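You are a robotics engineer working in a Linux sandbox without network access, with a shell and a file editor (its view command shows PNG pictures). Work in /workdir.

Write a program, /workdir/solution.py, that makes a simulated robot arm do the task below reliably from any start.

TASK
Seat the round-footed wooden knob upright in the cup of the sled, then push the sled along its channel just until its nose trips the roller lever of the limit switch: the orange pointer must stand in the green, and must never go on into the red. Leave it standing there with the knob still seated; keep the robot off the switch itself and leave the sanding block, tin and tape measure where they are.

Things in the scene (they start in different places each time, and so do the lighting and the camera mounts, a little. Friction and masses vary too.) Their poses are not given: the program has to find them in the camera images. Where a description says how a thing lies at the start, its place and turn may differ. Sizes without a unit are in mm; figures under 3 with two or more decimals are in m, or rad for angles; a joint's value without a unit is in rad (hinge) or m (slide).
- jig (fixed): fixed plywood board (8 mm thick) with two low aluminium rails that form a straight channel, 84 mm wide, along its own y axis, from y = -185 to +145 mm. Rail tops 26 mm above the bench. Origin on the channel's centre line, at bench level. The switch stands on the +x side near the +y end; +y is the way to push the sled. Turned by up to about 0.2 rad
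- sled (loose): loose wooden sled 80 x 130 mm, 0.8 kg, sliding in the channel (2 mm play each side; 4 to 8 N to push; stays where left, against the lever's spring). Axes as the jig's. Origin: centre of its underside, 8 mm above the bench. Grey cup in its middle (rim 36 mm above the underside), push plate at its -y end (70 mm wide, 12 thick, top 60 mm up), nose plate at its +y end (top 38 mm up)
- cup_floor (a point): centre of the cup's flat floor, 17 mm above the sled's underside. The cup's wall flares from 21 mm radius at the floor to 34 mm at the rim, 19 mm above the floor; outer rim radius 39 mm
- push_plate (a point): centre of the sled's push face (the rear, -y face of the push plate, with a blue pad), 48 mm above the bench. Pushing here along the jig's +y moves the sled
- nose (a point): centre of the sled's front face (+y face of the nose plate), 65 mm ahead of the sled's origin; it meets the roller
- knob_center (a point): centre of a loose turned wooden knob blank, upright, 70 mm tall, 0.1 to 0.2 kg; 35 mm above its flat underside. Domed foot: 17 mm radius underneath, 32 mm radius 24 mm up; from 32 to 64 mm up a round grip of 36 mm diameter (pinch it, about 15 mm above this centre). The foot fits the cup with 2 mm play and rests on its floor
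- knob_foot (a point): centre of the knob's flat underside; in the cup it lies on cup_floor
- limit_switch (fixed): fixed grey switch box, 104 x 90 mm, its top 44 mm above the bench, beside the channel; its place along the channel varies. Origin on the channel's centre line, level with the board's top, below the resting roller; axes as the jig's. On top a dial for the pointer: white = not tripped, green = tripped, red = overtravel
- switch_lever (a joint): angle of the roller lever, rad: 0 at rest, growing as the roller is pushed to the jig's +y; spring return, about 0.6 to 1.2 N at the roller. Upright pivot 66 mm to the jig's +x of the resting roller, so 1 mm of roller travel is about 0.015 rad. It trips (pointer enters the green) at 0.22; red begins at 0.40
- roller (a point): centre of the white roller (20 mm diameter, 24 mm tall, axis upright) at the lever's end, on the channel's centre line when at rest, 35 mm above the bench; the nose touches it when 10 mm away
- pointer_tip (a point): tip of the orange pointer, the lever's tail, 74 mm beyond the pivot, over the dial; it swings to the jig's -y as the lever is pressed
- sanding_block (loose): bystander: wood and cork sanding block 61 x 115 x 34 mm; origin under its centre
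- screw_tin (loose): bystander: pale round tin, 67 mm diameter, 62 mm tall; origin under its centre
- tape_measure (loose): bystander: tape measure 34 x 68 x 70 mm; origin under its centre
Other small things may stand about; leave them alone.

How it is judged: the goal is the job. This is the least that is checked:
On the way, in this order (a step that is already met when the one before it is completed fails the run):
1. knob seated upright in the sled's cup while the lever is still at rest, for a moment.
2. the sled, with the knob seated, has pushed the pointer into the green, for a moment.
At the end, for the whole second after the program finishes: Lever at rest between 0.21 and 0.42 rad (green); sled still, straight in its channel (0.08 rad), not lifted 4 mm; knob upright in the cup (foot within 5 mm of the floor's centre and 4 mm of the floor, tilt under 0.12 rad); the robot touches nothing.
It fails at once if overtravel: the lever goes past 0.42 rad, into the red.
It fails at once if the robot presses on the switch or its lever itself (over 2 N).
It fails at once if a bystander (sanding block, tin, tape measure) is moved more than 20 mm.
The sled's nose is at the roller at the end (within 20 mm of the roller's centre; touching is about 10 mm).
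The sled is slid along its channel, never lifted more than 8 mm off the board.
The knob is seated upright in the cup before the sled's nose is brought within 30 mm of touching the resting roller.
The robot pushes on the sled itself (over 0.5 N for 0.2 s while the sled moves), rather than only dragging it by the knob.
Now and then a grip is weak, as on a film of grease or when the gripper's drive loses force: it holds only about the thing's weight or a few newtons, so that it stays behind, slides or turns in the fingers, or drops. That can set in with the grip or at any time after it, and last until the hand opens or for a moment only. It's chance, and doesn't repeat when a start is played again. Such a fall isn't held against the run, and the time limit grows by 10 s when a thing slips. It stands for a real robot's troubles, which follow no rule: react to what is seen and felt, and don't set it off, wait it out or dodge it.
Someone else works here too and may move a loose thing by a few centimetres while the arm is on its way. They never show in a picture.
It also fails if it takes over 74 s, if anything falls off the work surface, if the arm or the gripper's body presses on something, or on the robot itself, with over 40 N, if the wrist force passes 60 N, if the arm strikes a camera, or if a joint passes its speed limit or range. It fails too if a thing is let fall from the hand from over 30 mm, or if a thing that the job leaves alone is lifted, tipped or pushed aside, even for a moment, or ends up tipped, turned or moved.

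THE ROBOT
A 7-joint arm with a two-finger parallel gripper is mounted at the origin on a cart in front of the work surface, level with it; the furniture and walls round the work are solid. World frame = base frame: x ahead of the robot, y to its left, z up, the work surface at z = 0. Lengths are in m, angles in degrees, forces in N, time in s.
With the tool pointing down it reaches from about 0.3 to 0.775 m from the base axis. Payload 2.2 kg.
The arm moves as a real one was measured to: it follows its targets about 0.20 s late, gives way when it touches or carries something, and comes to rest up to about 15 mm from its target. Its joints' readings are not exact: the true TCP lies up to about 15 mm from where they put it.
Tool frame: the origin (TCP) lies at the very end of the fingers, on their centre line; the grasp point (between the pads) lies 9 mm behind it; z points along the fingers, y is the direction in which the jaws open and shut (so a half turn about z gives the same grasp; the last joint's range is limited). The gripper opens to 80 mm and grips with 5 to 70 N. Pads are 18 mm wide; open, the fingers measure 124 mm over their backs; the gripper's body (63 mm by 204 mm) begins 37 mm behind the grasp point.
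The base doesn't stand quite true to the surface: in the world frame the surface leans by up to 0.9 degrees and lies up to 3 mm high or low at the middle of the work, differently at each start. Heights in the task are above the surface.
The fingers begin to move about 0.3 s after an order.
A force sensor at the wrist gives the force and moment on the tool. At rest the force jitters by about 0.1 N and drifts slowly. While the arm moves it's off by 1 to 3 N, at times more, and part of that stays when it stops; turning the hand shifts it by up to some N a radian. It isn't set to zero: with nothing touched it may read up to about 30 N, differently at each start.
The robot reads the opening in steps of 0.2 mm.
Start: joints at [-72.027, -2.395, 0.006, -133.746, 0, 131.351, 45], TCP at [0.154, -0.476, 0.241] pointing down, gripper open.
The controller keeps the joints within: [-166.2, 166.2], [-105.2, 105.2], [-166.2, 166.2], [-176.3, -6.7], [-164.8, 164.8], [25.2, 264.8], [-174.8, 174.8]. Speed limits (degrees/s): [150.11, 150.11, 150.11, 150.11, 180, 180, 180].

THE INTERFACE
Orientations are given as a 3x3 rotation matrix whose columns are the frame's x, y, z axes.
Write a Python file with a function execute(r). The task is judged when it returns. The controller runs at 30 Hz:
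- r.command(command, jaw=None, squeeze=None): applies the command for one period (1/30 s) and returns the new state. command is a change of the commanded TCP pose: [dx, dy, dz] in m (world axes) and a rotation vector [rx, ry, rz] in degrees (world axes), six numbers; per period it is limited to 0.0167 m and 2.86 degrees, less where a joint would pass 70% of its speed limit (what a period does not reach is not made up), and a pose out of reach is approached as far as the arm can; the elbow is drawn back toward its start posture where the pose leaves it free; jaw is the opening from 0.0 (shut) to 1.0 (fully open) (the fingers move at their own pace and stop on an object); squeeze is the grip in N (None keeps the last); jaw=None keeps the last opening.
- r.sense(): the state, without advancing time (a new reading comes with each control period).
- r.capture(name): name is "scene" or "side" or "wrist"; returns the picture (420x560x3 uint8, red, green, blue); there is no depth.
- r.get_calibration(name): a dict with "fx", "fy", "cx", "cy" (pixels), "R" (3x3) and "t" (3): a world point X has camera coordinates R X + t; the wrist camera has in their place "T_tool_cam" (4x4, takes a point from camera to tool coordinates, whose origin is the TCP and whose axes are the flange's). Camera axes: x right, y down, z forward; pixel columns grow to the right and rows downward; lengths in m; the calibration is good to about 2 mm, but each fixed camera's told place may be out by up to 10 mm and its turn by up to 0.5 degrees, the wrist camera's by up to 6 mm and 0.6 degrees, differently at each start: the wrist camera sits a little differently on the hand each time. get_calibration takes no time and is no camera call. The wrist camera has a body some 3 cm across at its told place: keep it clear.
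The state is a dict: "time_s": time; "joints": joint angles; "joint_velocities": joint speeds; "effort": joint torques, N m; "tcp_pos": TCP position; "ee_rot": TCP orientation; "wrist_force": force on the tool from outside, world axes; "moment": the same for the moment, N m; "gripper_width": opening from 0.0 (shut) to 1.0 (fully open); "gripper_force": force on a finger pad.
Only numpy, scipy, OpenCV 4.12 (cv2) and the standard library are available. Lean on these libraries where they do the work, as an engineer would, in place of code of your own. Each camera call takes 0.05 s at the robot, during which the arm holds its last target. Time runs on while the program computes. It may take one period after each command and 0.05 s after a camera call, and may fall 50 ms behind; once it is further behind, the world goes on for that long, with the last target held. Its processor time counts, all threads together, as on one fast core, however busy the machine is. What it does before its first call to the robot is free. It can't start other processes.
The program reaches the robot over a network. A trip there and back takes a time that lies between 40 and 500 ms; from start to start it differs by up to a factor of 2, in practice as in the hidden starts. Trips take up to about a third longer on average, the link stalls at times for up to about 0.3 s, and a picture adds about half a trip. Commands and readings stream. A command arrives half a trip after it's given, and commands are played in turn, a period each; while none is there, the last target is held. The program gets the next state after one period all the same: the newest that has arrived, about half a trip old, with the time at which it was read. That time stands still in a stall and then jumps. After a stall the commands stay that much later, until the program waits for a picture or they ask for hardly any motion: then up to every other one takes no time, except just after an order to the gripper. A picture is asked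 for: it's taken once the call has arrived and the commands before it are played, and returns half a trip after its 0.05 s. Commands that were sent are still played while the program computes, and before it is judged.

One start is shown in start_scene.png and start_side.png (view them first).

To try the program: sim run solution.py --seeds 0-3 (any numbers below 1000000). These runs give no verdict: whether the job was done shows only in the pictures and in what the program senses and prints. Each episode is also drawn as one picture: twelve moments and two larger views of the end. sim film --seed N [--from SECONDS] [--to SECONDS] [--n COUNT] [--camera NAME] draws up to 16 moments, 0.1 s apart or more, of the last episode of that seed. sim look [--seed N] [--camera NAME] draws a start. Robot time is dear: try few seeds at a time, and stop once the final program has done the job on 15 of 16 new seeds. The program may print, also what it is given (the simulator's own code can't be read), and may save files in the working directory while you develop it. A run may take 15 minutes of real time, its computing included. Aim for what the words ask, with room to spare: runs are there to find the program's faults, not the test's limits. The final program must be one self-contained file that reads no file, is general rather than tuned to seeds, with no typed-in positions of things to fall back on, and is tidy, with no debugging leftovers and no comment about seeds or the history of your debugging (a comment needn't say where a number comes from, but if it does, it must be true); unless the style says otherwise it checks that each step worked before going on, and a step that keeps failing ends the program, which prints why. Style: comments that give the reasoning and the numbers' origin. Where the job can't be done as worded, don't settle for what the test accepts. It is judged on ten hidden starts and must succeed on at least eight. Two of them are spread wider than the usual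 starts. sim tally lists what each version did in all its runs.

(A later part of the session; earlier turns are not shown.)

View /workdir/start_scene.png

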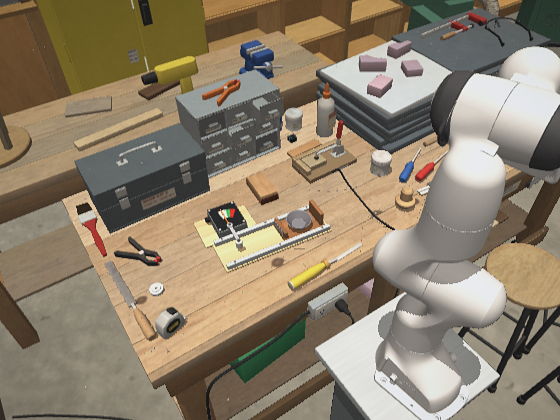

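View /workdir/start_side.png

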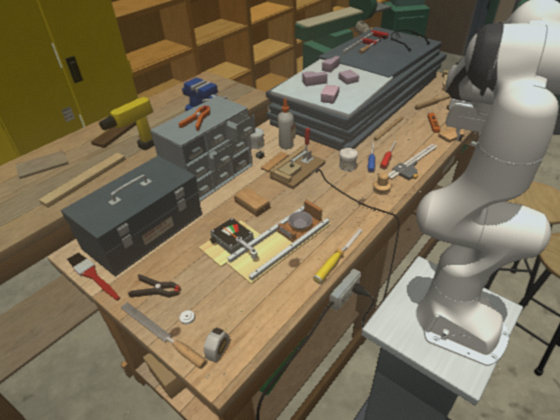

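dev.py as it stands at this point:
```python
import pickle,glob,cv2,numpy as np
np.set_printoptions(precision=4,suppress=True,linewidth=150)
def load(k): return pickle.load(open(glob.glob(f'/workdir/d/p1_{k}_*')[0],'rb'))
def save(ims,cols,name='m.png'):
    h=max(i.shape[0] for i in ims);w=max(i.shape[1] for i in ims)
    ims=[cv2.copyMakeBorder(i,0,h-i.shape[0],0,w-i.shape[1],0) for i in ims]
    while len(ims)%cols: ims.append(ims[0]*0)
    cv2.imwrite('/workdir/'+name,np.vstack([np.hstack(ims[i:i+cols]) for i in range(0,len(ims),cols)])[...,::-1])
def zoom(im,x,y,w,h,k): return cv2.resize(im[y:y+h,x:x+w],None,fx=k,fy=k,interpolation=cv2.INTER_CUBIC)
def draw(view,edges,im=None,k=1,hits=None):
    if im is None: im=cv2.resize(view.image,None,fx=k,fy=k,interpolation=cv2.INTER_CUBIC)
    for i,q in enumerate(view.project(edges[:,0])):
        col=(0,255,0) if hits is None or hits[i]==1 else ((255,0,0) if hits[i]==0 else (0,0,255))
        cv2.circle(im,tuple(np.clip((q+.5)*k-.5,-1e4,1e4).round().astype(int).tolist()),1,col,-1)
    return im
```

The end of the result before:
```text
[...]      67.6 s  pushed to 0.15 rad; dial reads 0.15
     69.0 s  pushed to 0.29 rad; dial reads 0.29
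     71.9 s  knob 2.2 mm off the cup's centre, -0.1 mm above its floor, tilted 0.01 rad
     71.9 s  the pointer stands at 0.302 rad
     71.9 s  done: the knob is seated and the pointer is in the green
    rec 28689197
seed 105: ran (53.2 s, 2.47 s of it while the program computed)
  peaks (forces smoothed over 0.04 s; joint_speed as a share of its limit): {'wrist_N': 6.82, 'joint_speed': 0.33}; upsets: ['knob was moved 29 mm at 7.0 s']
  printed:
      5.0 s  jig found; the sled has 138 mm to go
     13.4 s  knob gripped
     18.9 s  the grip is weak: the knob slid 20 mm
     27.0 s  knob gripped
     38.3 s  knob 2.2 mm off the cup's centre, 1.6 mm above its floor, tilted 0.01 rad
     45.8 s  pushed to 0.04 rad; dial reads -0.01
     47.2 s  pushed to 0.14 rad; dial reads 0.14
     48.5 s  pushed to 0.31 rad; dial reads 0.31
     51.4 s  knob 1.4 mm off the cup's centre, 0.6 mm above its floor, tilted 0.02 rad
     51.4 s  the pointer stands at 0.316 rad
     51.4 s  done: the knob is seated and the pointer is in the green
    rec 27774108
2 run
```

```bash
cd /workdir; python3 -c "
from dev import *
ims=[]
for n,t0,m in [('26964255',13,9),('28689197',20,15)]:
    cal,sh,log=load(n);last=0;k=0
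    for s in [s for s in sh if s[0]=='wrist' and s[2]['time_s']>t0]:
        if s[2]['time_s']-last<.6 or k>=m: continue
        last=s[2]['time_s'];k+=1
        im=cv2.resize(s[1],None,fx=.6,fy=.6,interpolation=cv2.INTER_AREA);cv2.putText(im,'%s %.1f'%(n[:4],s[2]['time_s']),(5,15),0,.5,(255,255,255),2);ims.append(im)
save(ims,6)
"; ls -t pics | head -6
```

View /workdir/m.png

```text
film_35_105.png
film_35_104.png
film_33_102.png
film_33_101.png
film_33_100.png
film_30_104.png
```

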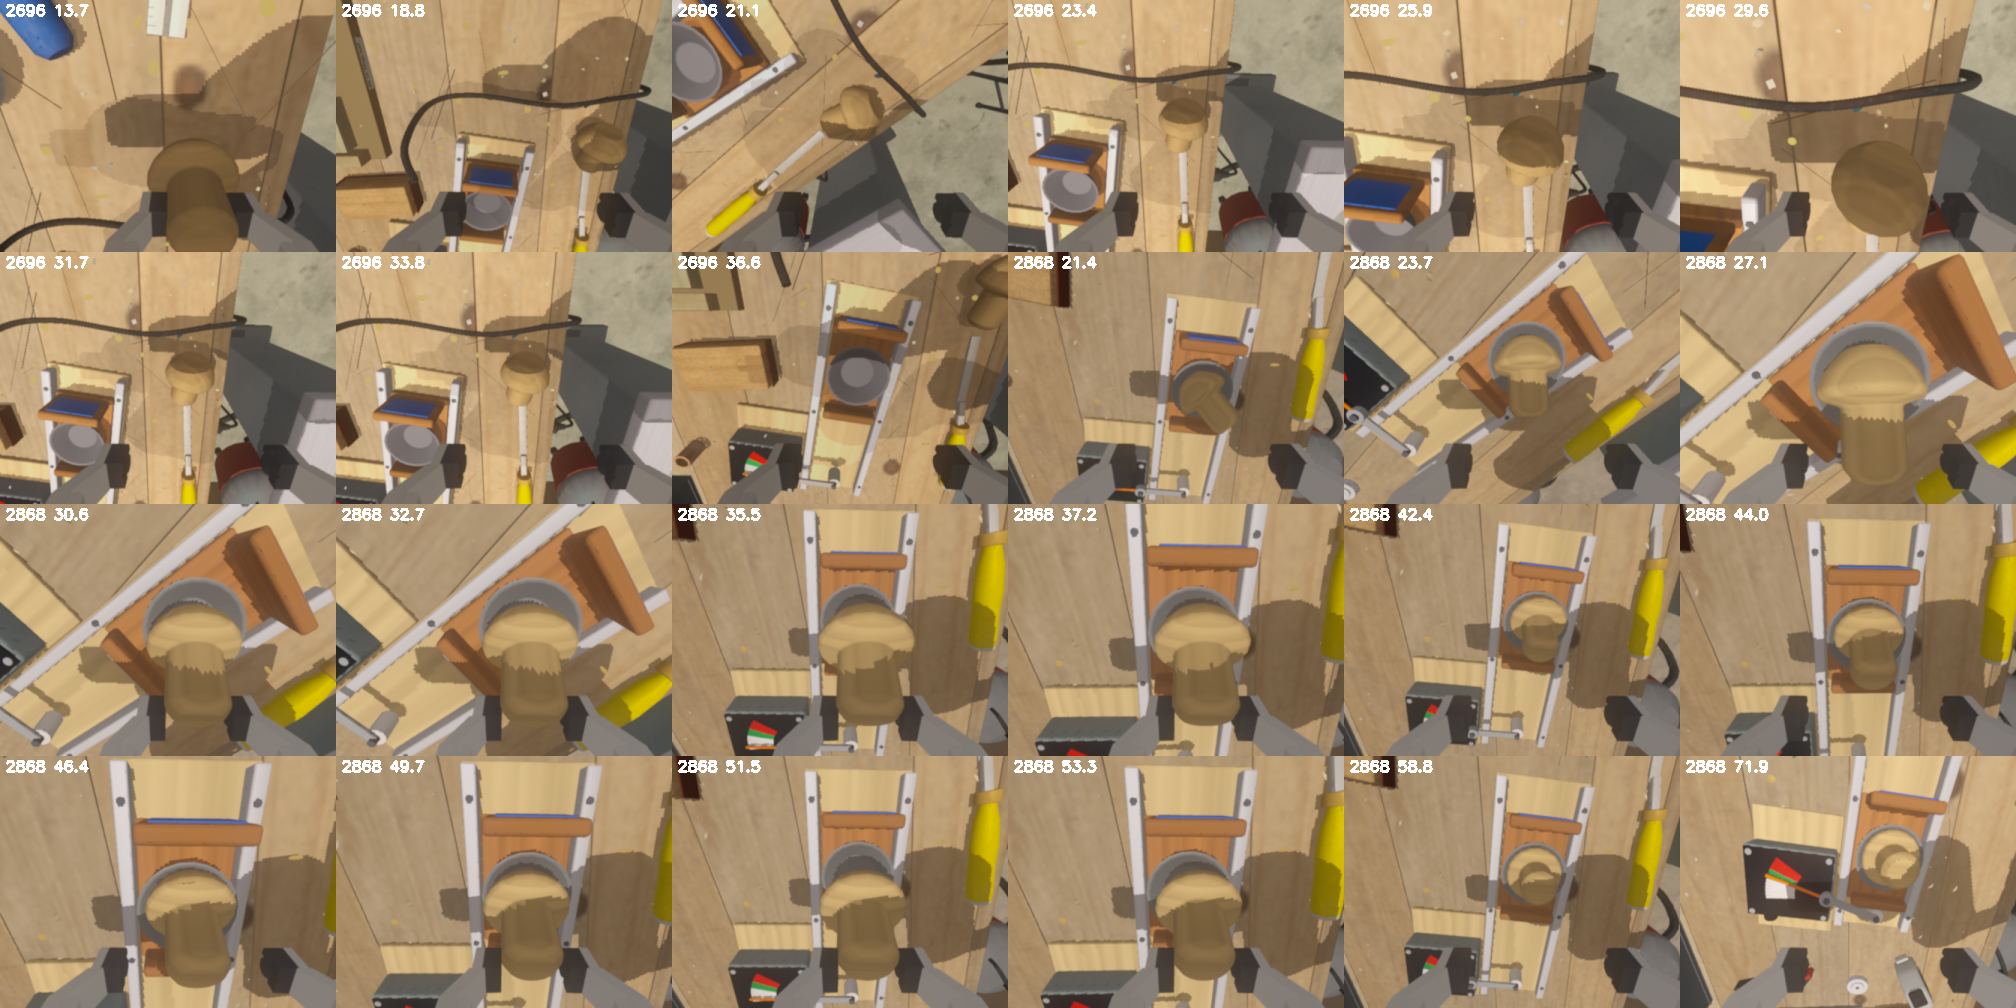

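```bash
cd /workdir; awk 'length>120' solution.py; sed -n '/^# -* turned things/,/^# -* the arm/p' solution.py; sim run solution.py --seeds 2000-2007 | grep -v drawn
```

```text
# ---------------------------------------------------------------- turned things: knob and tin

def solid(*profile):
    """Points on a convex turned part with a profile of (radius, height) in mm."""
    return np.concatenate([arc(radius, z, 48)[:, 0] for radius, z in profile])


# The grip is as the task gives it; the foot's and the chamfer's profile were fitted to wrist pictures.
KNOB = (solid((15.6, 0), (21, 5), (27.2, 12), (30.2, 19), (31.5, 25), (28.8, 30)),
        solid((18, 32), (18, 64), (13.5, 70)))
BALL = 28 * MM   # the foot is nearly part of a ball whose centre is this far above the underside
TIN = (solid((33.5, 0), (33.5, 62)),)


def outline(view, parts, origin, R=np.eye(3), n=24):
    """Edge elements, in the thing's own frame, of its parts' outlines as the camera sees them.
    The lowest part gets twice as many: in shadow the knob's grip vanishes against its foot."""
    out, covers = [], []
    for points in parts[::-1] if (view.eye - origin) @ R[:, 2] > 0.032 else parts:   # nearest first
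        uv = view.project(points @ R.T + origin).astype(np.float32)
        ring = cv2.convexHull(uv, returnPoints=False)[:, 0]
        ring = np.r_[ring, ring[0]]
        length = np.r_[0, np.cumsum(np.linalg.norm(np.diff(uv[ring], axis=0), axis=1))]
        at = np.linspace(0, 1, 2 * n if points is parts[0] else n, endpoint=False)
        here, ahead, behind = (np.column_stack([np.interp((at + d) % 1, length / length[-1], x)
                                                for x in points[ring].T]) for d in (0, 0.01, -0.01))
        free = [all(cv2.pointPolygonTest(cover, tuple(q), True) < -1 for cover in covers)
                for q in view.project(here @ R.T + origin)]
        out.append(np.stack([here, unit(ahead - behind)], 1)[free])
        covers.append(uv[ring])
    return np.concatenate(out)


def woodiness(view, places):
    """0 to 1 for each place: how far the colours above it are warm like wood, not grey or garish."""
    heights = np.outer([0.035, 0.05, 0.065], UP)
    uv = view.project(places.reshape(-1, 1, 3) + heights).reshape(len(places), -1, 2)
    red, yellow = cv2.split(view.sample(view.hue, uv))
    wood = np.clip((red + yellow - 0.25) / 0.15, 0, 1) * (abs(red - 0.29) < 0.26) * (abs(yellow - 0.45) < 0.35)
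    return wood.reshape(*places.shape[:-1], 3).mean(-1)


def scan(view, parts, centre, tiles, size, step):
    """Places and scores for an upright turned thing on a level square of tiles x tiles patches
    about centre. The outline changes slowly with place, so each patch uses one."""
    n = round(size / step)
    cells = grid([(n - 1) * step / 2] * 2 + [0], step)
    places, scores = np.zeros((tiles * n, tiles * n, 3)), np.zeros((tiles * n, tiles * n))
    for i, j in np.ndindex(tiles, tiles):
        middle = centre + level(np.array([i, j, 0]) - (tiles - 1) / 2) * n * step
        patch = np.s_[i * n:(i + 1) * n, j * n:(j + 1) * n]
        places[patch] = (middle + cells).reshape(n, n, 3)
        if view.visible(view.project(middle + cells + 0.03 * UP)[None]).any():
            edges = placed(outline(view, parts, middle, n=16), middle)
            scores[patch] = view.score(edges, cells).reshape(n, n)
    return places, scores


def peaks(places, scores, count, apart):
    top = np.flatnonzero((scores == maximum_filter(scores, apart)) & (scores > 0))
    return places.reshape(-1, 3)[top[np.argsort(-scores.flat[top])[:count]]]


class Knob:
    """A pose of the knob: its underside's centre, its turn, and the edge support it had."""

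    def __init__(self, foot, R, edge_support=0.0):
        self.foot, self.R, self.support = foot, R, edge_support
        self.axis = R[:, 2]
        self.ball = foot + BALL * self.axis
        self.tilt = np.arccos(np.clip(self.axis[2], -1, 1))
        self.leaning = self.tilt > 0.25
        self.found = edge_support > 0.55

    def hue_in(self, view):
        points = np.concatenate(KNOB)[::7] * [0.7, 0.7, 0.9] + 0.003 * UP
        return np.median(view.sample(view.hue, view.project(points @ self.R.T + self.foot)[None])[0], 0)

    def hide_in(self, view):
        for points in KNOB:
            view.hide((points * 1.06) @ self.R.T + self.foot)


def fit_knob(view, foot, R=np.eye(3), reach=(0.006, 0.006, 0.015), lean=0.1, pixels=(6, 4, 2, 2)):
    """The knob fitted to a wrist picture, within reach (m) and about lean (rad) of a guess."""
    edges = placed(outline(view, KNOB, foot, R), foot, R)
    foot = foot + view.best_shift(edges, grid(reach, 1.5 * MM))

    def pose(q):   # turning about the ball's centre leaves the foot's outline nearly in place
        turned = R @ turn([q[3], q[4], 0])
        return q[:3] - BALL * turned[:, 2], turned

    def model(p):
        edges = outline(view, KNOB, *pose(p), n=32)
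        return lambda q: placed(edges, *pose(q))

    p, hits = fit(view, model, np.r_[foot + BALL * R[:, 2], 0, 0], [0.01] * 3 + [lean] * 2, pixels)
    return Knob(*pose(p), support(hits))


def best_knob(view, rough, ball, turns, half):
    """The best fit among the given turns of the knob, with its ball within half of a guess.
    rough is the view showing its hue."""
    shifts, starts = grid(half, 3.5 * MM), []
    for R in turns:
        foot = ball - BALL * R[:, 2]
        scores = rough.score(placed(outline(view, KNOB, foot, R, n=16), foot, R), shifts)
        starts.append((scores.max(), foot + shifts[scores.argmax()], R))
    starts.sort(key=lambda start: -start[0])
    fits = [fit_knob(rough, foot, R, (0, 0, 0), 0.3, (2, 1.5, 1)) for _, foot, R in starts[:3]]
    return max((fit_knob(view, knob.foot, knob.R, (0.003, 0.003, 0.009), 0.2) for knob in fits),
               key=lambda knob: knob.support)


SURE = 0.72   # edge support that ends a search
LEANS = [turn(tilt * np.array([np.cos(a), np.sin(a), 0])) for tilt in np.arange(0.3, 2.5, 0.3)
         for a in np.linspace(0, 2 * np.pi, int(6 + 12 * np.sin(tilt)), endpoint=False)]


def search_knob(view, near, tiles, hue=None):
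    """The knob at about the height of near and up to 25 mm a tile from it; or None. It is looked
    for standing first. Once its hue is known it may have fallen, and any lean is tried too."""
    places, scores = scan(view, KNOB, near, tiles, 0.05, 0.002)
    fits = []
    for place in peaks(places, scores * woodiness(view, places), 3, 15):
        fits.append(fit_knob(view, place))
        if fits[-1].support > SURE and not fits[-1].leaning:
            return fits[-1]
    fits = [knob for knob in fits if knob.found]
    if hue is not None:
        rough = view.showing(hue)
        uv = rough.project(places + 0.035 * UP)
        alike = (rough.sample(rough.image[..., 0], uv) - 150) * rough.visible(uv)
        for place in peaks(places, cv2.GaussianBlur(alike, (0, 0), 8), 3, 25):
            knob = best_knob(view, rough, place + 0.035 * UP, LEANS, (0.021, 0.021, 0.007))
            # With any lean allowed, clutter matches more easily, so more is asked.
            if knob.support > SURE and np.linalg.norm(knob.hue_in(view) - hue) < 0.12:
                fits.append(knob)
                break
    return max(fits, key=lambda knob: knob.support, default=None)


def follow_knob(view, last, hue):
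    """The knob at or within some 70 mm of where it last was; or None."""
    knob = fit_knob(view, last.foot, last.R, reach=(0.009, 0.009, 0.012))
    return knob if knob.support > SURE else search_knob(view, last.ball - BALL * UP, 3, hue)


def knob_guesses(views, jig):
    """The likeliest places of the knob on the bench in the fixed cameras, the best first."""
    maps = []
    for view in views:
        places, scores = scan(view, KNOB, np.array([0.55, 0, 0]), 8, 0.13, 0.004)
        # The two cameras' calibrations may disagree by some 25 mm.
        scores *= woodiness(view, places)
        maps.append(maximum_filter(scores, 7) + 0.02 * scores)
    # The arm can hide the knob from one camera, so the better view counts more.
    scores = 0.75 * np.max(maps, 0) + 0.25 * np.min(maps, 0)
    reachable = (places[..., 0] > 0.27) & (np.linalg.norm(places, axis=-1) < 0.775)
    return peaks(places, scores * reachable * ~jig.covers(places), 3, 31)


def find_tin(view, near):
    """The tin, if it stands within some 120 mm of near; else None."""
    places, scores = scan(view, TIN, near, 5, 0.05, 0.002)
    scores *= 1 - woodiness(view, places)
    return places.reshape(-1, 3)[scores.argmax()] if scores.max() > 0.35 else None


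# ---------------------------------------------------------------- jig, sled and switch

# Heights are above the bench. Sizes that the task doesn't give were fitted to wrist pictures.
LEVER = 66 * MM
CUP_FLOOR = 25 * MM
SCREWS = np.concatenate([placed(arc(2.7, 26.3, 8), np.array([x, y, 0]) * MM)
                         for x in (-48, 48) for y in (-160, -20, 120)])
SLED = np.concatenate([arc(38.4, 44, 60), line((-25, 64, 45), (25, 64, 45), 8)])
# The switch is drawn about the lever's pivot; its angles run toward the jig's -y.
DIAL_IN, DIAL_OUT, DIAL_Z, POINTER_Z = 37.5, 73.5, 44.5, 49.7
DIAL_ANGLES = (-0.074, 0.226, 0.387, 0.631)   # borders of white, green and red
MID_GREEN = 0.31
POINTER = np.concatenate([line((14, y, POINTER_Z), (72, y, POINTER_Z), 16) for y in (-1.6, 1.6)])
DIAL = np.concatenate([placed(line((40, 0, DIAL_Z), (71, 0, DIAL_Z), 8), 0, turn(-a * UP)) for a in DIAL_ANGLES]
                      + [arc(r, DIAL_Z, 12, -DIAL_ANGLES[-1], -DIAL_ANGLES[0]) for r in (DIAL_IN, DIAL_OUT)])
PIVOT_TO_GREEN = turn(-MID_GREEN * UP)[:, 0] * (DIAL_IN + DIAL_OUT) / 2 * MM


def rail_edges(eye_x):
    """The rails' outlines: a side that faces the camera ends at the board, one that doesn't at its top."""
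    sides = [(x, 8 if (eye_x / MM - x) * out > 0 else 25.5) for x, out in ((-54, -1), (-42, 1), (42, -1), (54, 1))]
    return np.concatenate([line((x, -180, z), (x, 140, z), 24) for x, z in sides])


def find_green(view):
    """Middle of the dial's green: a green patch of the right size with red beside it; or None."""
    r, g, b = cv2.split(view.image.astype(np.float32) + 5)
    green = (g > 1.25 * r) & (g > 1.15 * b) & (g > 45) & (view.hidden == 0)
    red = np.float32((r > 1.9 * g) & (r > 1.9 * b) & (g < b + 0.12 * r) & (r > 70))
    _, _, stats, centres = cv2.connectedComponentsWithStats(green.astype(np.uint8))
    best, most = None, 0
    for area, uv in zip(stats[1:, cv2.CC_STAT_AREA], centres[1:]):
        place = view.on_plane(uv, DIAL_Z * MM)
        if place[0] < 0.3 or np.linalg.norm(place) > 0.9:
            continue
        beside = view.sample(red, view.project(place + grid((0.025, 0.025, 0), 0.002))[None]).mean()
        size = area * (np.linalg.norm(place - view.eye) / view.f[0]) ** 2 / 3e-4   # the sector has 3 cm2
        merit = beside * min(size, 1 / size)
        if beside > 0.02 and merit > most:
            best, most = place, merit
    return best


class Jig:
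    """Pose of the jig (origin, lean about x and y, turn), with the sled's x and y and the
    switch's y in it, and the lever's angle."""
    YAW, SLED_X, SLED_Y, SWITCH_Y, ANGLE = range(5, 10)

    def __init__(self, p):
        self.p = np.array(p, float)
        self.R = turn([p[3], p[4], 0]) @ turn(p[self.YAW] * UP)
        self.across, self.ahead = self.R[:, 0], self.R[:, 1]
        self.sled = self.p[:3] + self.R @ [p[self.SLED_X], p[self.SLED_Y], 0]
        self.pivot = self.p[:3] + self.R @ [LEVER, p[self.SWITCH_Y], 0]
        self.cup = self.sled + CUP_FLOOR * self.R[:, 2]

    def changed(self, index, by):
        p = self.p.copy()
        p[index] += by
        return Jig(p)

    def shifted(self, by):
        return self.changed(slice(0, 3), by)

    def covers(self, places):
        local = (places - self.p[:3]) @ self.R
        return (np.abs(local[..., 0]) < 0.065) & (np.abs(local[..., 1] + 0.02) < 0.17)

    def travel_to(self, angle):
        """How far the sled must go for a lever angle: the nose is 65 mm ahead, the roller 10 mm in radius."""
        return self.p[self.SWITCH_Y] + LEVER * np.sin(angle) - 0.075 - self.p[self.SLED_Y]

    def rails(self, view):
        return rail_edges((view.eye - self.p[:3]) @ self.across)

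    def parts(self, rails):
        return (placed(rails, self.p[:3], self.R), placed(SCREWS, self.p[:3], self.R),
                placed(SLED, self.sled, self.R), placed(DIAL, self.pivot, self.R),
                placed(POINTER, self.pivot, self.R @ turn(-self.p[self.ANGLE] * UP)))

    def slide(self, view, part, low, high):
        """The shift along the channel at which one of the parts matches best."""
        shifts = np.outer(np.arange(low, high, 0.5 * MM), self.ahead)
        return view.best_shift(self.parts(self.rails(view))[part], shifts) @ self.ahead

    def fitted(self, view, switch_sigma, angle_sigma):
        """The jig fitted to a picture; .support says how well each of its parts was seen."""
        rails = self.rails(view)
        sigma = [0.01, 0.01, 0.01, 0.02, 0.02, 0.02, 0.0015, 0.01, switch_sigma, angle_sigma]
        p, hits = fit(view, lambda _: lambda q: np.concatenate(Jig(q).parts(rails)), self.p, sigma)
        jig = Jig(p)
        hits = np.split(hits, np.cumsum([len(e) for e in self.parts(rails)])[:-1])
        jig.support = dict(zip(("rails", "screws", "sled", "dial", "pointer"), map(support, hits)))
        return jig

    def seen_again(self, view, read_lever=False):
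        """The jig in a new picture. The joints' errors shift it by some mm from pose to pose,
        and the sled may have been moved."""
        rails, screws, _, dial, _ = self.parts(self.rails(view))
        jig = self.shifted(view.best_shift(np.concatenate([rails[::2], screws, dial]), grid([9 * MM] * 3, 1.5 * MM)))
        jig = jig.changed(self.SLED_Y, jig.slide(view, 2, -0.06, 0.06))
        if read_lever:
            angles = np.arange(0, 0.6, 0.01)
            scores = [orangeness(view, placed(line((16, 0, POINTER_Z), (72, 0, POINTER_Z), 28), jig.pivot,
                                              jig.R @ turn(-a * UP))[:, 0]) for a in angles]
            angle = angles[np.convolve(scores, [1, 2, 3, 2, 1], "same").argmax()]
            jig = jig.changed(self.ANGLE, angle - jig.p[self.ANGLE])
        return jig.fitted(view, 0.002 if read_lever else 1e-4, 0.05 if read_lever else 1e-4)


def orangeness(view, points):
    r, g, b = view.sample(view.image, view.project(points)[None])[0].astype(float).T + 10
    return np.clip(np.minimum(r - g, g - b) / r, 0, 0.3).mean()


def survey_jig(view):
    """The whole jig from one wrist picture, starting from the dial's green; None if it doesn't fit."""
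    green = find_green(view)
    if green is None:
        return None
    # The height is known to 18 mm only (joints and bench), but the green lies on the same ray at
    # any height. For each turn, try heights and small sideways shifts.
    ray = (view.eye - green) / (view.eye - green)[2]
    shifts = np.array([h * ray + [x, 0, 0] for h in np.arange(-21, 22, 3) for x in (-3, -1.5, 0, 1.5, 3)]) * MM
    best, most = None, -1
    for yaw in np.arange(-0.5, 0.5, 0.012):
        origin = level(green) - turn(yaw * UP) @ (PIVOT_TO_GREEN + [LEVER, 0.09, 0])
        jig = Jig([*origin, 0, 0, yaw, 0, 0, 0.09, 0])
        rails, _, _, dial, _ = jig.parts(jig.rails(view))
        scores = view.score(np.concatenate([rails, dial]), shifts)
        if scores.max() > most:
            best, most = jig.shifted(shifts[scores.argmax()]), scores.max()
    along = best.slide(view, 1, -0.05, 0.07)
    best = best.shifted(along * best.ahead).changed(Jig.SWITCH_Y, -along)
    jig = best.changed(Jig.SLED_Y, best.slide(view, 2, -0.16, 0.05)).fitted(view, 0.01, 0.01)
    return jig if min(jig.support[part] for part in ("rails", "sled", "dial")) > 0.45 else None


class DialReader:
    """Reads the lever's angle in a fixed camera. The pointer is only a pixel or two wide there,
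    so the dial is drawn blurred and compared with the picture as a whole. The dial's pose comes
    from a picture with the lever at rest, which takes out the camera's errors."""

    def __init__(self, view, green, yaw):
        pose = np.r_[(green - turn(yaw * UP) @ PIVOT_TO_GREEN)[:2], yaw]
        for _ in range(2):
            self.frame(view, pose)
            pose = least_squares(lambda q: np.r_[self.misfit(view.image, q, 0), (q[2] - yaw) * 2000],
                                 pose, x_scale=[MM, MM, 0.02], max_nfev=15).x
        self.pose = pose

    def frame(self, view, pose):
        """Choose the pixels that show the dial and its black ground."""
        middle = view.project(np.r_[pose[:2], DIAL_Z * MM] + PIVOT_TO_GREEN).astype(int)
        uv = np.clip(middle + grid((25, 25, 0), 1)[:, :2].astype(int), 0, [559, 419])
        radius, angle = self.polar(view.on_plane(uv, DIAL_Z * MM), pose)
        self.uv = uv[(radius > 20) & (radius < 80) & (angle > -0.2) & (angle < 0.72)]
        self.on_dial, self.on_pointer = (view.on_plane(self.uv, z * MM) for z in (DIAL_Z, POINTER_Z))

    @staticmethod
    def polar(points, pose):
        d = (points[:, :2] - pose[:2]) / MM
        return np.hypot(*d.T), pose[2] - np.arctan2(d[:, 1], d[:, 0])

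    def misfit(self, image, pose, lever):
        blur = 2.4   # mm, a little under a pixel
        radius, angle = self.polar(self.on_dial, pose)
        ring = ndtr((radius - DIAL_IN) / blur) * ndtr((DIAL_OUT - radius) / blur)
        sectors = -np.diff([ndtr((angle - a) * radius / blur) for a in DIAL_ANGLES], axis=0) * ring
        radius, angle = self.polar(self.on_pointer, pose)
        side = (angle - lever) * radius
        pointer = (ndtr((side + 2) / blur) - ndtr((side - 2) / blur)) * ndtr((75 - radius) / blur)
        shares = np.c_[(sectors * (1 - pointer)).T, pointer, np.ones(len(pointer))]
        # Each region's colour is left free. Hue counts most, as shadows cross the dial.
        colours = image[self.uv[:, 1], self.uv[:, 0]] @ np.array([[0.15, 0.15, 0.15], [1, -1, 0], [0, 1, -1]]).T
        return (colours - shares @ np.linalg.lstsq(shares, colours, rcond=None)[0]).ravel()

    def read(self, image):
        """The lever's angle; None if no angle explains the picture clearly better than the rest."""
        angles = np.arange(-0.03, 0.5, 0.005)
        costs = np.array([np.mean(self.misfit(image, self.pose, a) ** 2) for a in angles])
        return angles[costs.argmin()] if costs.min() < 0.75 * np.median(costs) else None


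# ---------------------------------------------------------------- the arm
seed 2000: ran (40.42 s, 1.94 s of it while the program computed)
  peaks (forces smoothed over 0.04 s; joint_speed as a share of its limit): {'wrist_N': 8.42, 'joint_speed': 0.33}; upsets: ['knob was moved 18 mm at 6.8 s']
  printed:
      4.5 s  jig found; the sled has 133 mm to go
     13.6 s  knob gripped
     26.1 s  knob 1.3 mm off the cup's centre, -0.1 mm above its floor, tilted 0.02 rad
     33.0 s  pushed to 0.03 rad; dial reads 0.01
     34.6 s  pushed to 0.17 rad; dial reads 0.17
     35.9 s  pushed to 0.30 rad; dial reads 0.30
     38.9 s  knob 1.0 mm off the cup's centre, -0.1 mm above its floor, tilted 0.01 rad
     38.9 s  the pointer stands at 0.310 rad
     38.9 s  done: the knob is seated and the pointer is in the green
seed 2001: ran (37.6 s, 1.48 s of it while the program computed)
  peaks (forces smoothed over 0.04 s; joint_speed as a share of its limit): {'wrist_N': 8.44, 'joint_speed': 0.33}
  printed:
      4.5 s  jig found; the sled has 119 mm to go
     12.9 s  knob gripped
     23.8 s  knob 1.4 mm off the cup's centre, 0.5 mm above its floor, tilted 0.01 rad
     30.4 s  pushed to -0.00 rad; dial reads -0.01
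     31.9 s  pushed to 0.16 rad; dial reads 0.16
     33.2 s  pushed to 0.30 rad; dial reads 0.30
     36.2 s  knob 1.4 mm off the cup's centre, 0.0 mm above its floor, tilted 0.01 rad
     36.2 s  the pointer stands at 0.315 rad
     36.2 s  done: the knob is seated and the pointer is in the green
seed 2002: ran (44.03 s, 1.73 s of it while the program computed)
  peaks (forces smoothed over 0.04 s; joint_speed as a share of its limit): {'wrist_N': 8.42, 'joint_speed': 0.33}
  printed:
      5.1 s  jig found; the sled has 151 mm to go
     14.6 s  knob gripped
     28.2 s  knob 1.9 mm off the cup's centre, 0.8 mm above its floor, tilted 0.01 rad
     36.6 s  pushed to 0.03 rad; dial reads -0.01
     38.1 s  pushed to 0.16 rad; dial reads 0.16
     39.7 s  pushed to 0.30 rad; dial reads 0.30
     42.6 s  knob 1.7 mm off the cup's centre, 0.8 mm above its floor, tilted 0.02 rad
     42.6 s  the pointer stands at 0.296 rad
     42.6 s  done: the knob is seated and the pointer is in the green
seed 2003: ran (39.88 s, 1.53 s of it while the program computed)
  peaks (forces smoothed over 0.04 s; joint_speed as a share of its limit): {'wrist_N': 8.6, 'joint_speed': 0.32}
  printed:
      4.5 s  jig found; the sled has 128 mm to go
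     13.1 s  knob gripped
     25.0 s  knob 1.5 mm off the cup's centre, 0.7 mm above its floor, tilted 0.01 rad
     32.1 s  pushed to -0.04 rad; dial reads -0.01
     34.0 s  pushed to 0.16 rad; dial reads 0.16
     35.5 s  pushed to 0.30 rad; dial reads 0.30
     38.4 s  knob 1.4 mm off the cup's centre, 0.0 mm above its floor, tilted 0.01 rad
     38.4 s  the pointer stands at 0.319 rad
     38.4 s  done: the knob is seated and the pointer is in the green
seed 2004: ran (38.98 s, 2.12 s of it while the program computed)
  peaks (forces smoothed over 0.04 s; joint_speed as a share of its limit): {'wrist_N': 7.15, 'joint_speed': 0.33}; upsets: ['knob was moved 35 mm at 2.3 s']
  printed:
      4.7 s  jig found; the sled has 128 mm to go
     13.7 s  knob gripped
     25.1 s  knob 2.5 mm off the cup's centre, 0.3 mm above its floor, tilted 0.01 rad
     31.9 s  pushed to 0.04 rad; dial reads -0.00
     33.2 s  pushed to 0.14 rad; dial reads 0.14
     34.6 s  pushed to 0.30 rad; dial reads 0.30
     37.6 s  knob 1.6 mm off the cup's centre, -0.1 mm above its floor, tilted 0.02 rad
     37.6 s  the pointer stands at 0.310 rad
     37.6 s  done: the knob is seated and the pointer is in the green
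seed 2005: ran (40.01 s, 3.02 s of it while the program computed)
  peaks (forces smoothed over 0.04 s; joint_speed as a share of its limit): {'wrist_N': 8.72, 'joint_speed': 0.32}; upsets: ['knob was moved 27 mm at 6.2 s']
  printed:
      4.1 s  jig found; the sled has 149 mm to go
     13.0 s  knob gripped
     25.1 s  knob 2.4 mm off the cup's centre, 1.3 mm above its floor, tilted 0.01 rad
     32.6 s  pushed to -0.06 rad; dial reads -0.00
     34.2 s  pushed to 0.11 rad; dial reads 0.11
     35.7 s  pushed to 0.30 rad; dial reads 0.30
     38.6 s  knob 2.0 mm off the cup's centre, -0.0 mm above its floor, tilted 0.01 rad
     38.6 s  the pointer stands at 0.309 rad
     38.6 s  done: the knob is seated and the pointer is in the green
seed 2006: ran (41.7 s, 3.09 s of it while the program computed)
  peaks (forces smoothed over 0.04 s; joint_speed as a share of its limit): {'wrist_N': 7.97, 'joint_speed': 0.32}; upsets: ['knob was moved 24 mm at 7.5 s']
  printed:
      4.8 s  jig found; the sled has 123 mm to go
     14.5 s  knob gripped
     27.3 s  knob 2.4 mm off the cup's centre, -0.3 mm above its floor, tilted 0.02 rad
     34.3 s  pushed to 0.03 rad; dial reads -0.00
     35.8 s  pushed to 0.13 rad; dial reads 0.13
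     37.4 s  pushed to 0.30 rad; dial reads 0.30
     40.3 s  knob 2.2 mm off the cup's centre, -0.5 mm above its floor, tilted 0.02 rad
     40.3 s  the pointer stands at 0.309 rad
     40.3 s  done: the knob is seated and the pointer is in the green
seed 2007: ran (38.42 s, 2.03 s of it while the program computed)
  peaks (forces smoothed over 0.04 s; joint_speed as a share of its limit): {'wrist_N': 6.99, 'joint_speed': 0.33}; upsets: ['knob was moved 34 mm at 6.0 s']
  printed:
      3.9 s  jig found; the sled has 126 mm to go
     12.6 s  knob gripped
     24.1 s  knob 1.5 mm off the cup's centre, 0.1 mm above its floor, tilted 0.01 rad
     30.9 s  pushed to -0.02 rad; dial reads -0.01
     32.5 s  pushed to 0.13 rad; dial reads 0.13
     33.9 s  pushed to 0.30 rad; dial reads 0.30
     37.0 s  knob 1.5 mm off the cup's centre, -0.3 mm above its floor, tilted 0.01 rad
     37.0 s  the pointer stands at 0.308 rad
     37.0 s  done: the knob is seated and the pointer is in the green
8 run
```

```bash
cd /workdir; for s in 126 117 119; do sim run solution.py --seeds $s; done
```

```text
seed 126: ran (40.33 s, 1.73 s of it while the program computed)
  peaks (forces smoothed over 0.04 s; joint_speed as a share of its limit): {'wrist_N': 8.22, 'joint_speed': 0.33}; upsets: ['knob was moved 18 mm at 6.9 s']
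  printed:
      4.2 s  jig found; the sled has 139 mm to go
     13.4 s  knob gripped
     25.8 s  knob 1.8 mm off the cup's centre, -0.1 mm above its floor, tilted 0.02 rad
     32.9 s  pushed to -0.05 rad; dial reads -0.01
     34.5 s  pushed to 0.15 rad; dial reads 0.15
     35.9 s  pushed to 0.30 rad; dial reads 0.30
     38.9 s  knob 1.5 mm off the cup's centre, -0.5 mm above its floor, tilted 0.00 rad
     38.9 s  the pointer stands at 0.314 rad
     38.9 s  done: the knob is seated and the pointer is in the green
seed 126 drawn, picture: /workdir/pics/film_44_126.png
1 run
seed 117: ran (39.77 s, 1.45 s of it while the program computed)
  peaks (forces smoothed over 0.04 s; joint_speed as a share of its limit): {'wrist_N': 8.71, 'joint_speed': 0.32}; upsets: ['knob was moved 29 mm at 6.6 s']
  printed:
      4.5 s  jig found; the sled has 119 mm to go
     13.3 s  knob gripped
     25.9 s  knob 2.0 mm off the cup's centre, 0.2 mm above its floor, tilted 0.01 rad
     32.5 s  pushed to 0.01 rad; dial reads -0.00
     34.0 s  pushed to 0.13 rad; dial reads 0.13
     35.5 s  pushed to 0.30 rad; dial reads 0.30
     38.3 s  knob 2.2 mm off the cup's centre, -0.7 mm above its floor, tilted 0.02 rad
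     38.3 s  the pointer stands at 0.301 rad
     38.3 s  done: the knob is seated and the pointer is in the green
seed 117 drawn, picture: /workdir/pics/film_45_117.png
1 run
seed 119: ran (42.66 s, 2.07 s of it while the program computed)
  peaks (forces smoothed over 0.04 s; joint_speed as a share of its limit): {'wrist_N': 8.19, 'joint_speed': 0.32}; upsets: ['knob was moved 27 mm at 7.4 s']
  printed:
      4.4 s  jig found; the sled has 143 mm to go
     14.8 s  knob gripped
     27.5 s  knob 2.0 mm off the cup's centre, 1.2 mm above its floor, tilted 0.01 rad
     35.0 s  pushed to 0.02 rad; dial reads -0.00
     36.7 s  pushed to 0.14 rad; dial reads 0.14
     38.3 s  pushed to 0.30 rad; dial reads 0.30
     41.2 s  knob 1.3 mm off the cup's centre, -0.1 mm above its floor, tilted 0.01 rad
     41.2 s  the pointer stands at 0.301 rad
     41.2 s  done: the knob is seated and the pointer is in the green
seed 119 drawn, picture: /workdir/pics/film_46_119.png
1 run
```

View /workdir/pics/film_44_126.png

```bash
cd /workdir; sim run solution.py --seeds 2008-2015 | grep -v "drawn\|pushed to\|jig found"; sim tally
```

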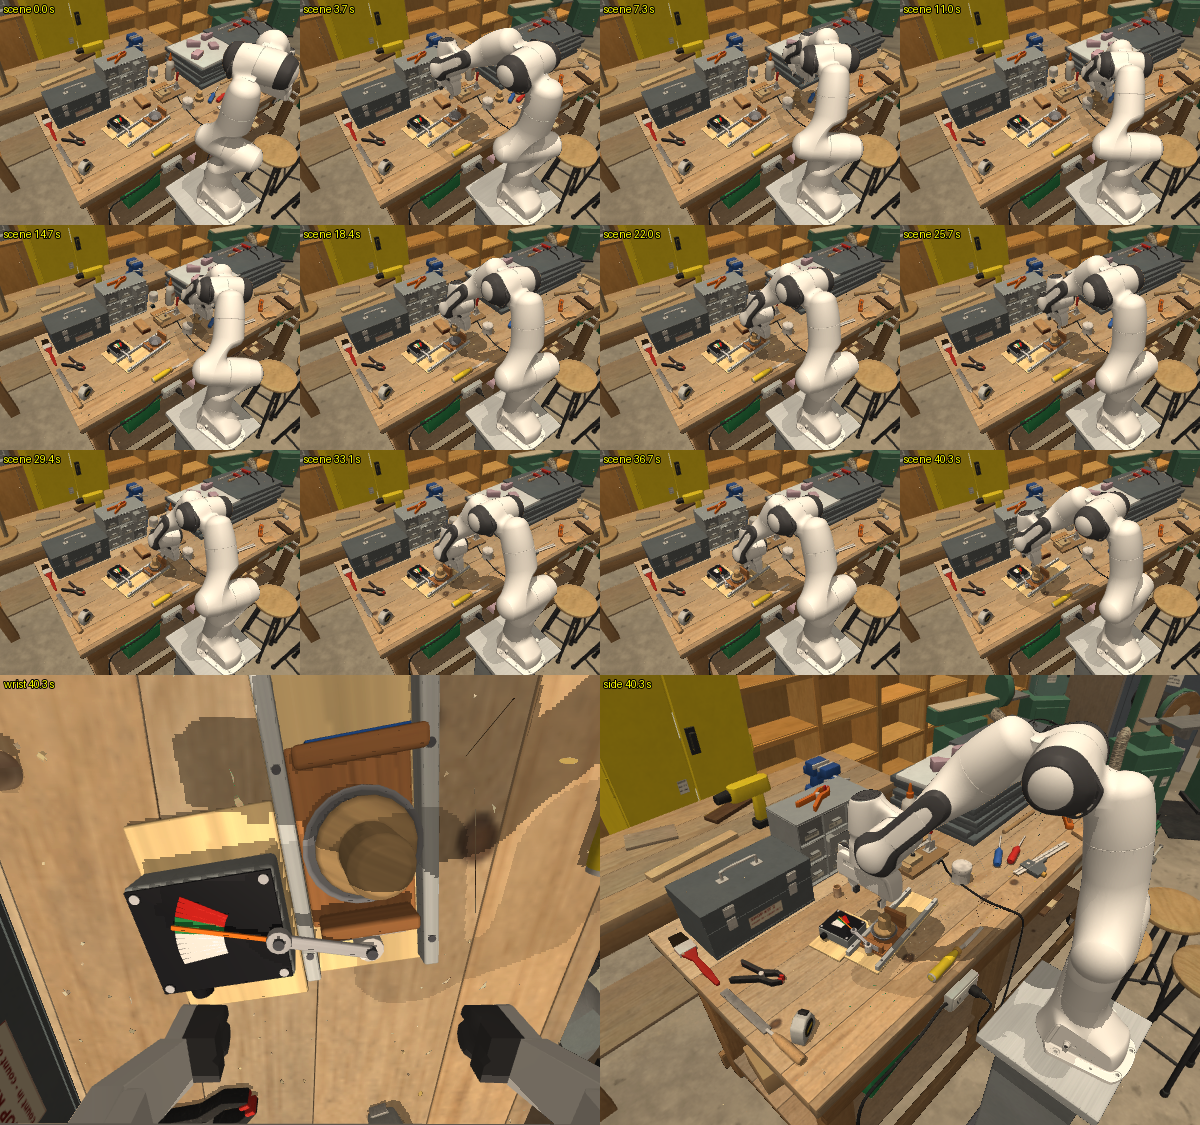

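```text
seed 2008: ran (39.11 s, 2.63 s of it while the program computed)
  peaks (forces smoothed over 0.04 s; joint_speed as a share of its limit): {'wrist_N': 7.56, 'joint_speed': 0.33}
  printed:
     13.6 s  knob gripped
     25.1 s  knob 1.9 mm off the cup's centre, 0.7 mm above its floor, tilted 0.01 rad
     37.7 s  knob 1.9 mm off the cup's centre, 0.3 mm above its floor, tilted 0.02 rad
     37.7 s  the pointer stands at 0.310 rad
     37.7 s  done: the knob is seated and the pointer is in the green
seed 2009: ran (43.36 s, 3.93 s of it while the program computed)
  peaks (forces smoothed over 0.04 s; joint_speed as a share of its limit): {'wrist_N': 8.31, 'joint_speed': 0.33}; upsets: ['knob was moved 31 mm at 7.7 s']
  printed:
     15.1 s  knob gripped
     27.7 s  knob 2.4 mm off the cup's centre, -0.1 mm above its floor, tilted 0.03 rad
     41.0 s  knob 2.0 mm off the cup's centre, -1.3 mm above its floor, tilted 0.03 rad
     41.0 s  the pointer stands at 0.311 rad
     41.0 s  done: the knob is seated and the pointer is in the green
seed 2010: ran (40.54 s, 3.27 s of it while the program computed)
  peaks (forces smoothed over 0.04 s; joint_speed as a share of its limit): {'wrist_N': 8.51, 'joint_speed': 0.32}
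  printed:
     14.4 s  knob gripped
     25.9 s  knob 1.4 mm off the cup's centre, -0.6 mm above its floor, tilted 0.01 rad
     39.1 s  knob 1.5 mm off the cup's centre, -0.6 mm above its floor, tilted 0.01 rad
     39.1 s  the pointer stands at 0.314 rad
     39.1 s  done: the knob is seated and the pointer is in the green
seed 2011: ran (40.39 s, 1.96 s of it while the program computed)
  peaks (forces smoothed over 0.04 s; joint_speed as a share of its limit): {'wrist_N': 7.51, 'joint_speed': 0.33}; upsets: ['knob was moved 30 mm at 5.9 s']
  printed:
     14.0 s  knob gripped
     26.5 s  knob 1.3 mm off the cup's centre, 0.6 mm above its floor, tilted 0.01 rad
     38.8 s  knob 1.6 mm off the cup's centre, 0.1 mm above its floor, tilted 0.01 rad
     38.8 s  the pointer stands at 0.310 rad
     38.8 s  done: the knob is seated and the pointer is in the green
seed 2012: ran (37.27 s, 2.67 s of it while the program computed)
  peaks (forces smoothed over 0.04 s; joint_speed as a share of its limit): {'wrist_N': 8.28, 'joint_speed': 0.33}
  printed:
     12.4 s  knob gripped
     23.6 s  knob 0.9 mm off the cup's centre, 1.3 mm above its floor, tilted 0.01 rad
     35.9 s  knob 0.9 mm off the cup's centre, 1.2 mm above its floor, tilted 0.03 rad
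     35.9 s  the pointer stands at 0.305 rad
     35.9 s  done: the knob is seated and the pointer is in the green
seed 2013: ran (40.87 s, 3.27 s of it while the program computed)
  peaks (forces smoothed over 0.04 s; joint_speed as a share of its limit): {'wrist_N': 8.5, 'joint_speed': 0.33}; upsets: ['knob was moved 24 mm at 2.1 s']
  printed:
     13.7 s  knob gripped
     26.0 s  knob 1.7 mm off the cup's centre, 0.8 mm above its floor, tilted 0.01 rad
     39.4 s  knob 1.6 mm off the cup's centre, 0.6 mm above its floor, tilted 0.00 rad
     39.4 s  the pointer stands at 0.313 rad
     39.4 s  done: the knob is seated and the pointer is in the green
seed 2014: ran (38.77 s, 2.29 s of it while the program computed)
  peaks (forces smoothed over 0.04 s; joint_speed as a share of its limit): {'wrist_N': 7.7, 'joint_speed': 0.33}; upsets: ['knob was moved 28 mm at 6.3 s']
  printed:
     13.1 s  knob gripped
     24.8 s  knob 1.6 mm off the cup's centre, -0.2 mm above its floor, tilted 0.02 rad
     37.2 s  knob 2.0 mm off the cup's centre, -0.4 mm above its floor, tilted 0.01 rad
     37.2 s  the pointer stands at 0.313 rad
     37.2 s  done: the knob is seated and the pointer is in the green
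seed 2015: ran (40.73 s, 1.75 s of it while the program computed)
  peaks (forces smoothed over 0.04 s; joint_speed as a share of its limit): {'wrist_N': 6.04, 'joint_speed': 0.33}; upsets: ['knob was moved 31 mm at 6.8 s']
  printed:
     13.6 s  knob gripped
     25.8 s  knob 1.3 mm off the cup's centre, 0.6 mm above its floor, tilted 0.01 rad
     39.3 s  knob 1.4 mm off the cup's centre, 0.5 mm above its floor, tilted 0.01 rad
     39.3 s  the pointer stands at 0.314 rad
     39.3 s  done: the knob is seated and the pointer is in the green
8 run
version 1, p0.py: 1 runs, on seeds 0; peak wrist force 0 N, highest fall 0 mm, largest shift of a thing to be left alone 0 mm
version 2, p1.py: 3 runs, on seeds 0-2; peak wrist force 2 N, highest fall 0 mm, largest shift of a thing to be left alone 0 mm
version 3, p2.py: 1 runs, on seeds 1; peak wrist force 18 N, highest fall 0 mm, largest shift of a thing to be left alone 0 mm
version 4, devrun.py: 3 runs, on seeds 0-2; peak wrist force 7 N, highest fall 0 mm, largest shift of a thing to be left alone 0 mm
version 5, devrun.py: 8 runs, on seeds 100-107; peak wrist force 8 N, highest fall 0 mm, largest shift of a thing to be left alone 0 mm
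version 6, devrun.py: 6 runs, on seeds 100-105; peak wrist force 8 N, highest fall 50 mm, largest shift of a thing to be left alone 0 mm
version 7, devrun.py: 2 runs, on seeds 104-105; peak wrist force 3 N, highest fall 32 mm, largest shift of a thing to be left alone 0 mm
version 8, devrun.py: 3 runs, on seeds 100-101,104; peak wrist force 9 N, highest fall 34 mm, largest shift of a thing to be left alone 0 mm
version 9, devrun.py: 2 runs, on seeds 105-106; peak wrist force 6 N, highest fall 14 mm, largest shift of a thing to be left alone 0 mm
version 10, devrun.py: 1 runs, on seeds 104; peak wrist force 6 N, highest fall 25 mm, largest shift of a thing to be left alone 0 mm
version 11, devrun.py: 5 runs, on seeds 100-102,104-105; peak wrist force 8 N, highest fall 59 mm, largest shift of a thing to be left alone 0 mm
version 12, solution.py as it stands: 19 runs, on seeds 117,119,126,2000-2015; peak wrist force 9 N, highest fall 0 mm, largest shift of a thing to be left alone 0 mm
```

```bash
cd /workdir; python3 -c "
from dev import *
save([cv2.resize(cv2.imread(glob.glob(f'pics/film_*_{s}.png')[0])[700:1040,60:520,::-1],None,fx=.9,fy=.9,interpolation=cv2.INTER_AREA) for s in range(2000,2016)],4)"; grep -n "open(\|seed\|pickle" solution.py; wc -l solution.py
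```

View /workdir/m.png

```text
1085 solution.py
```

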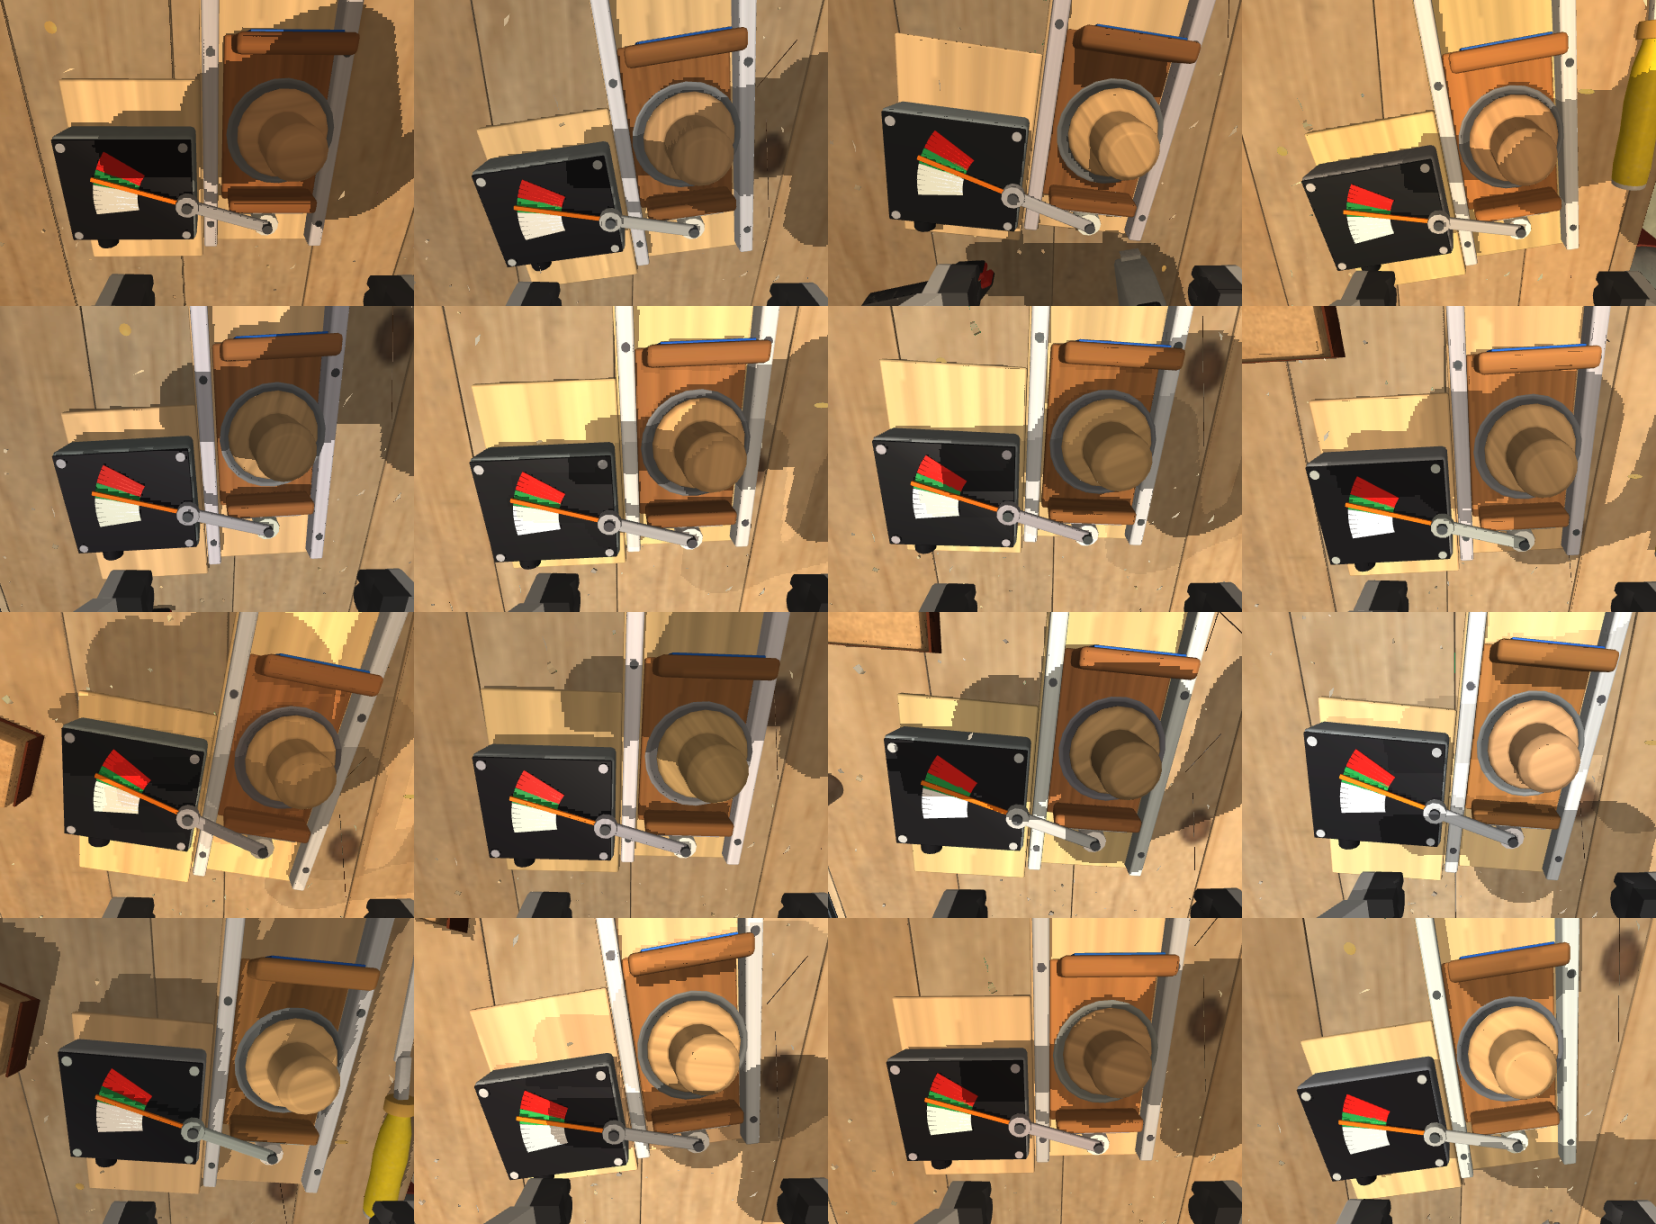

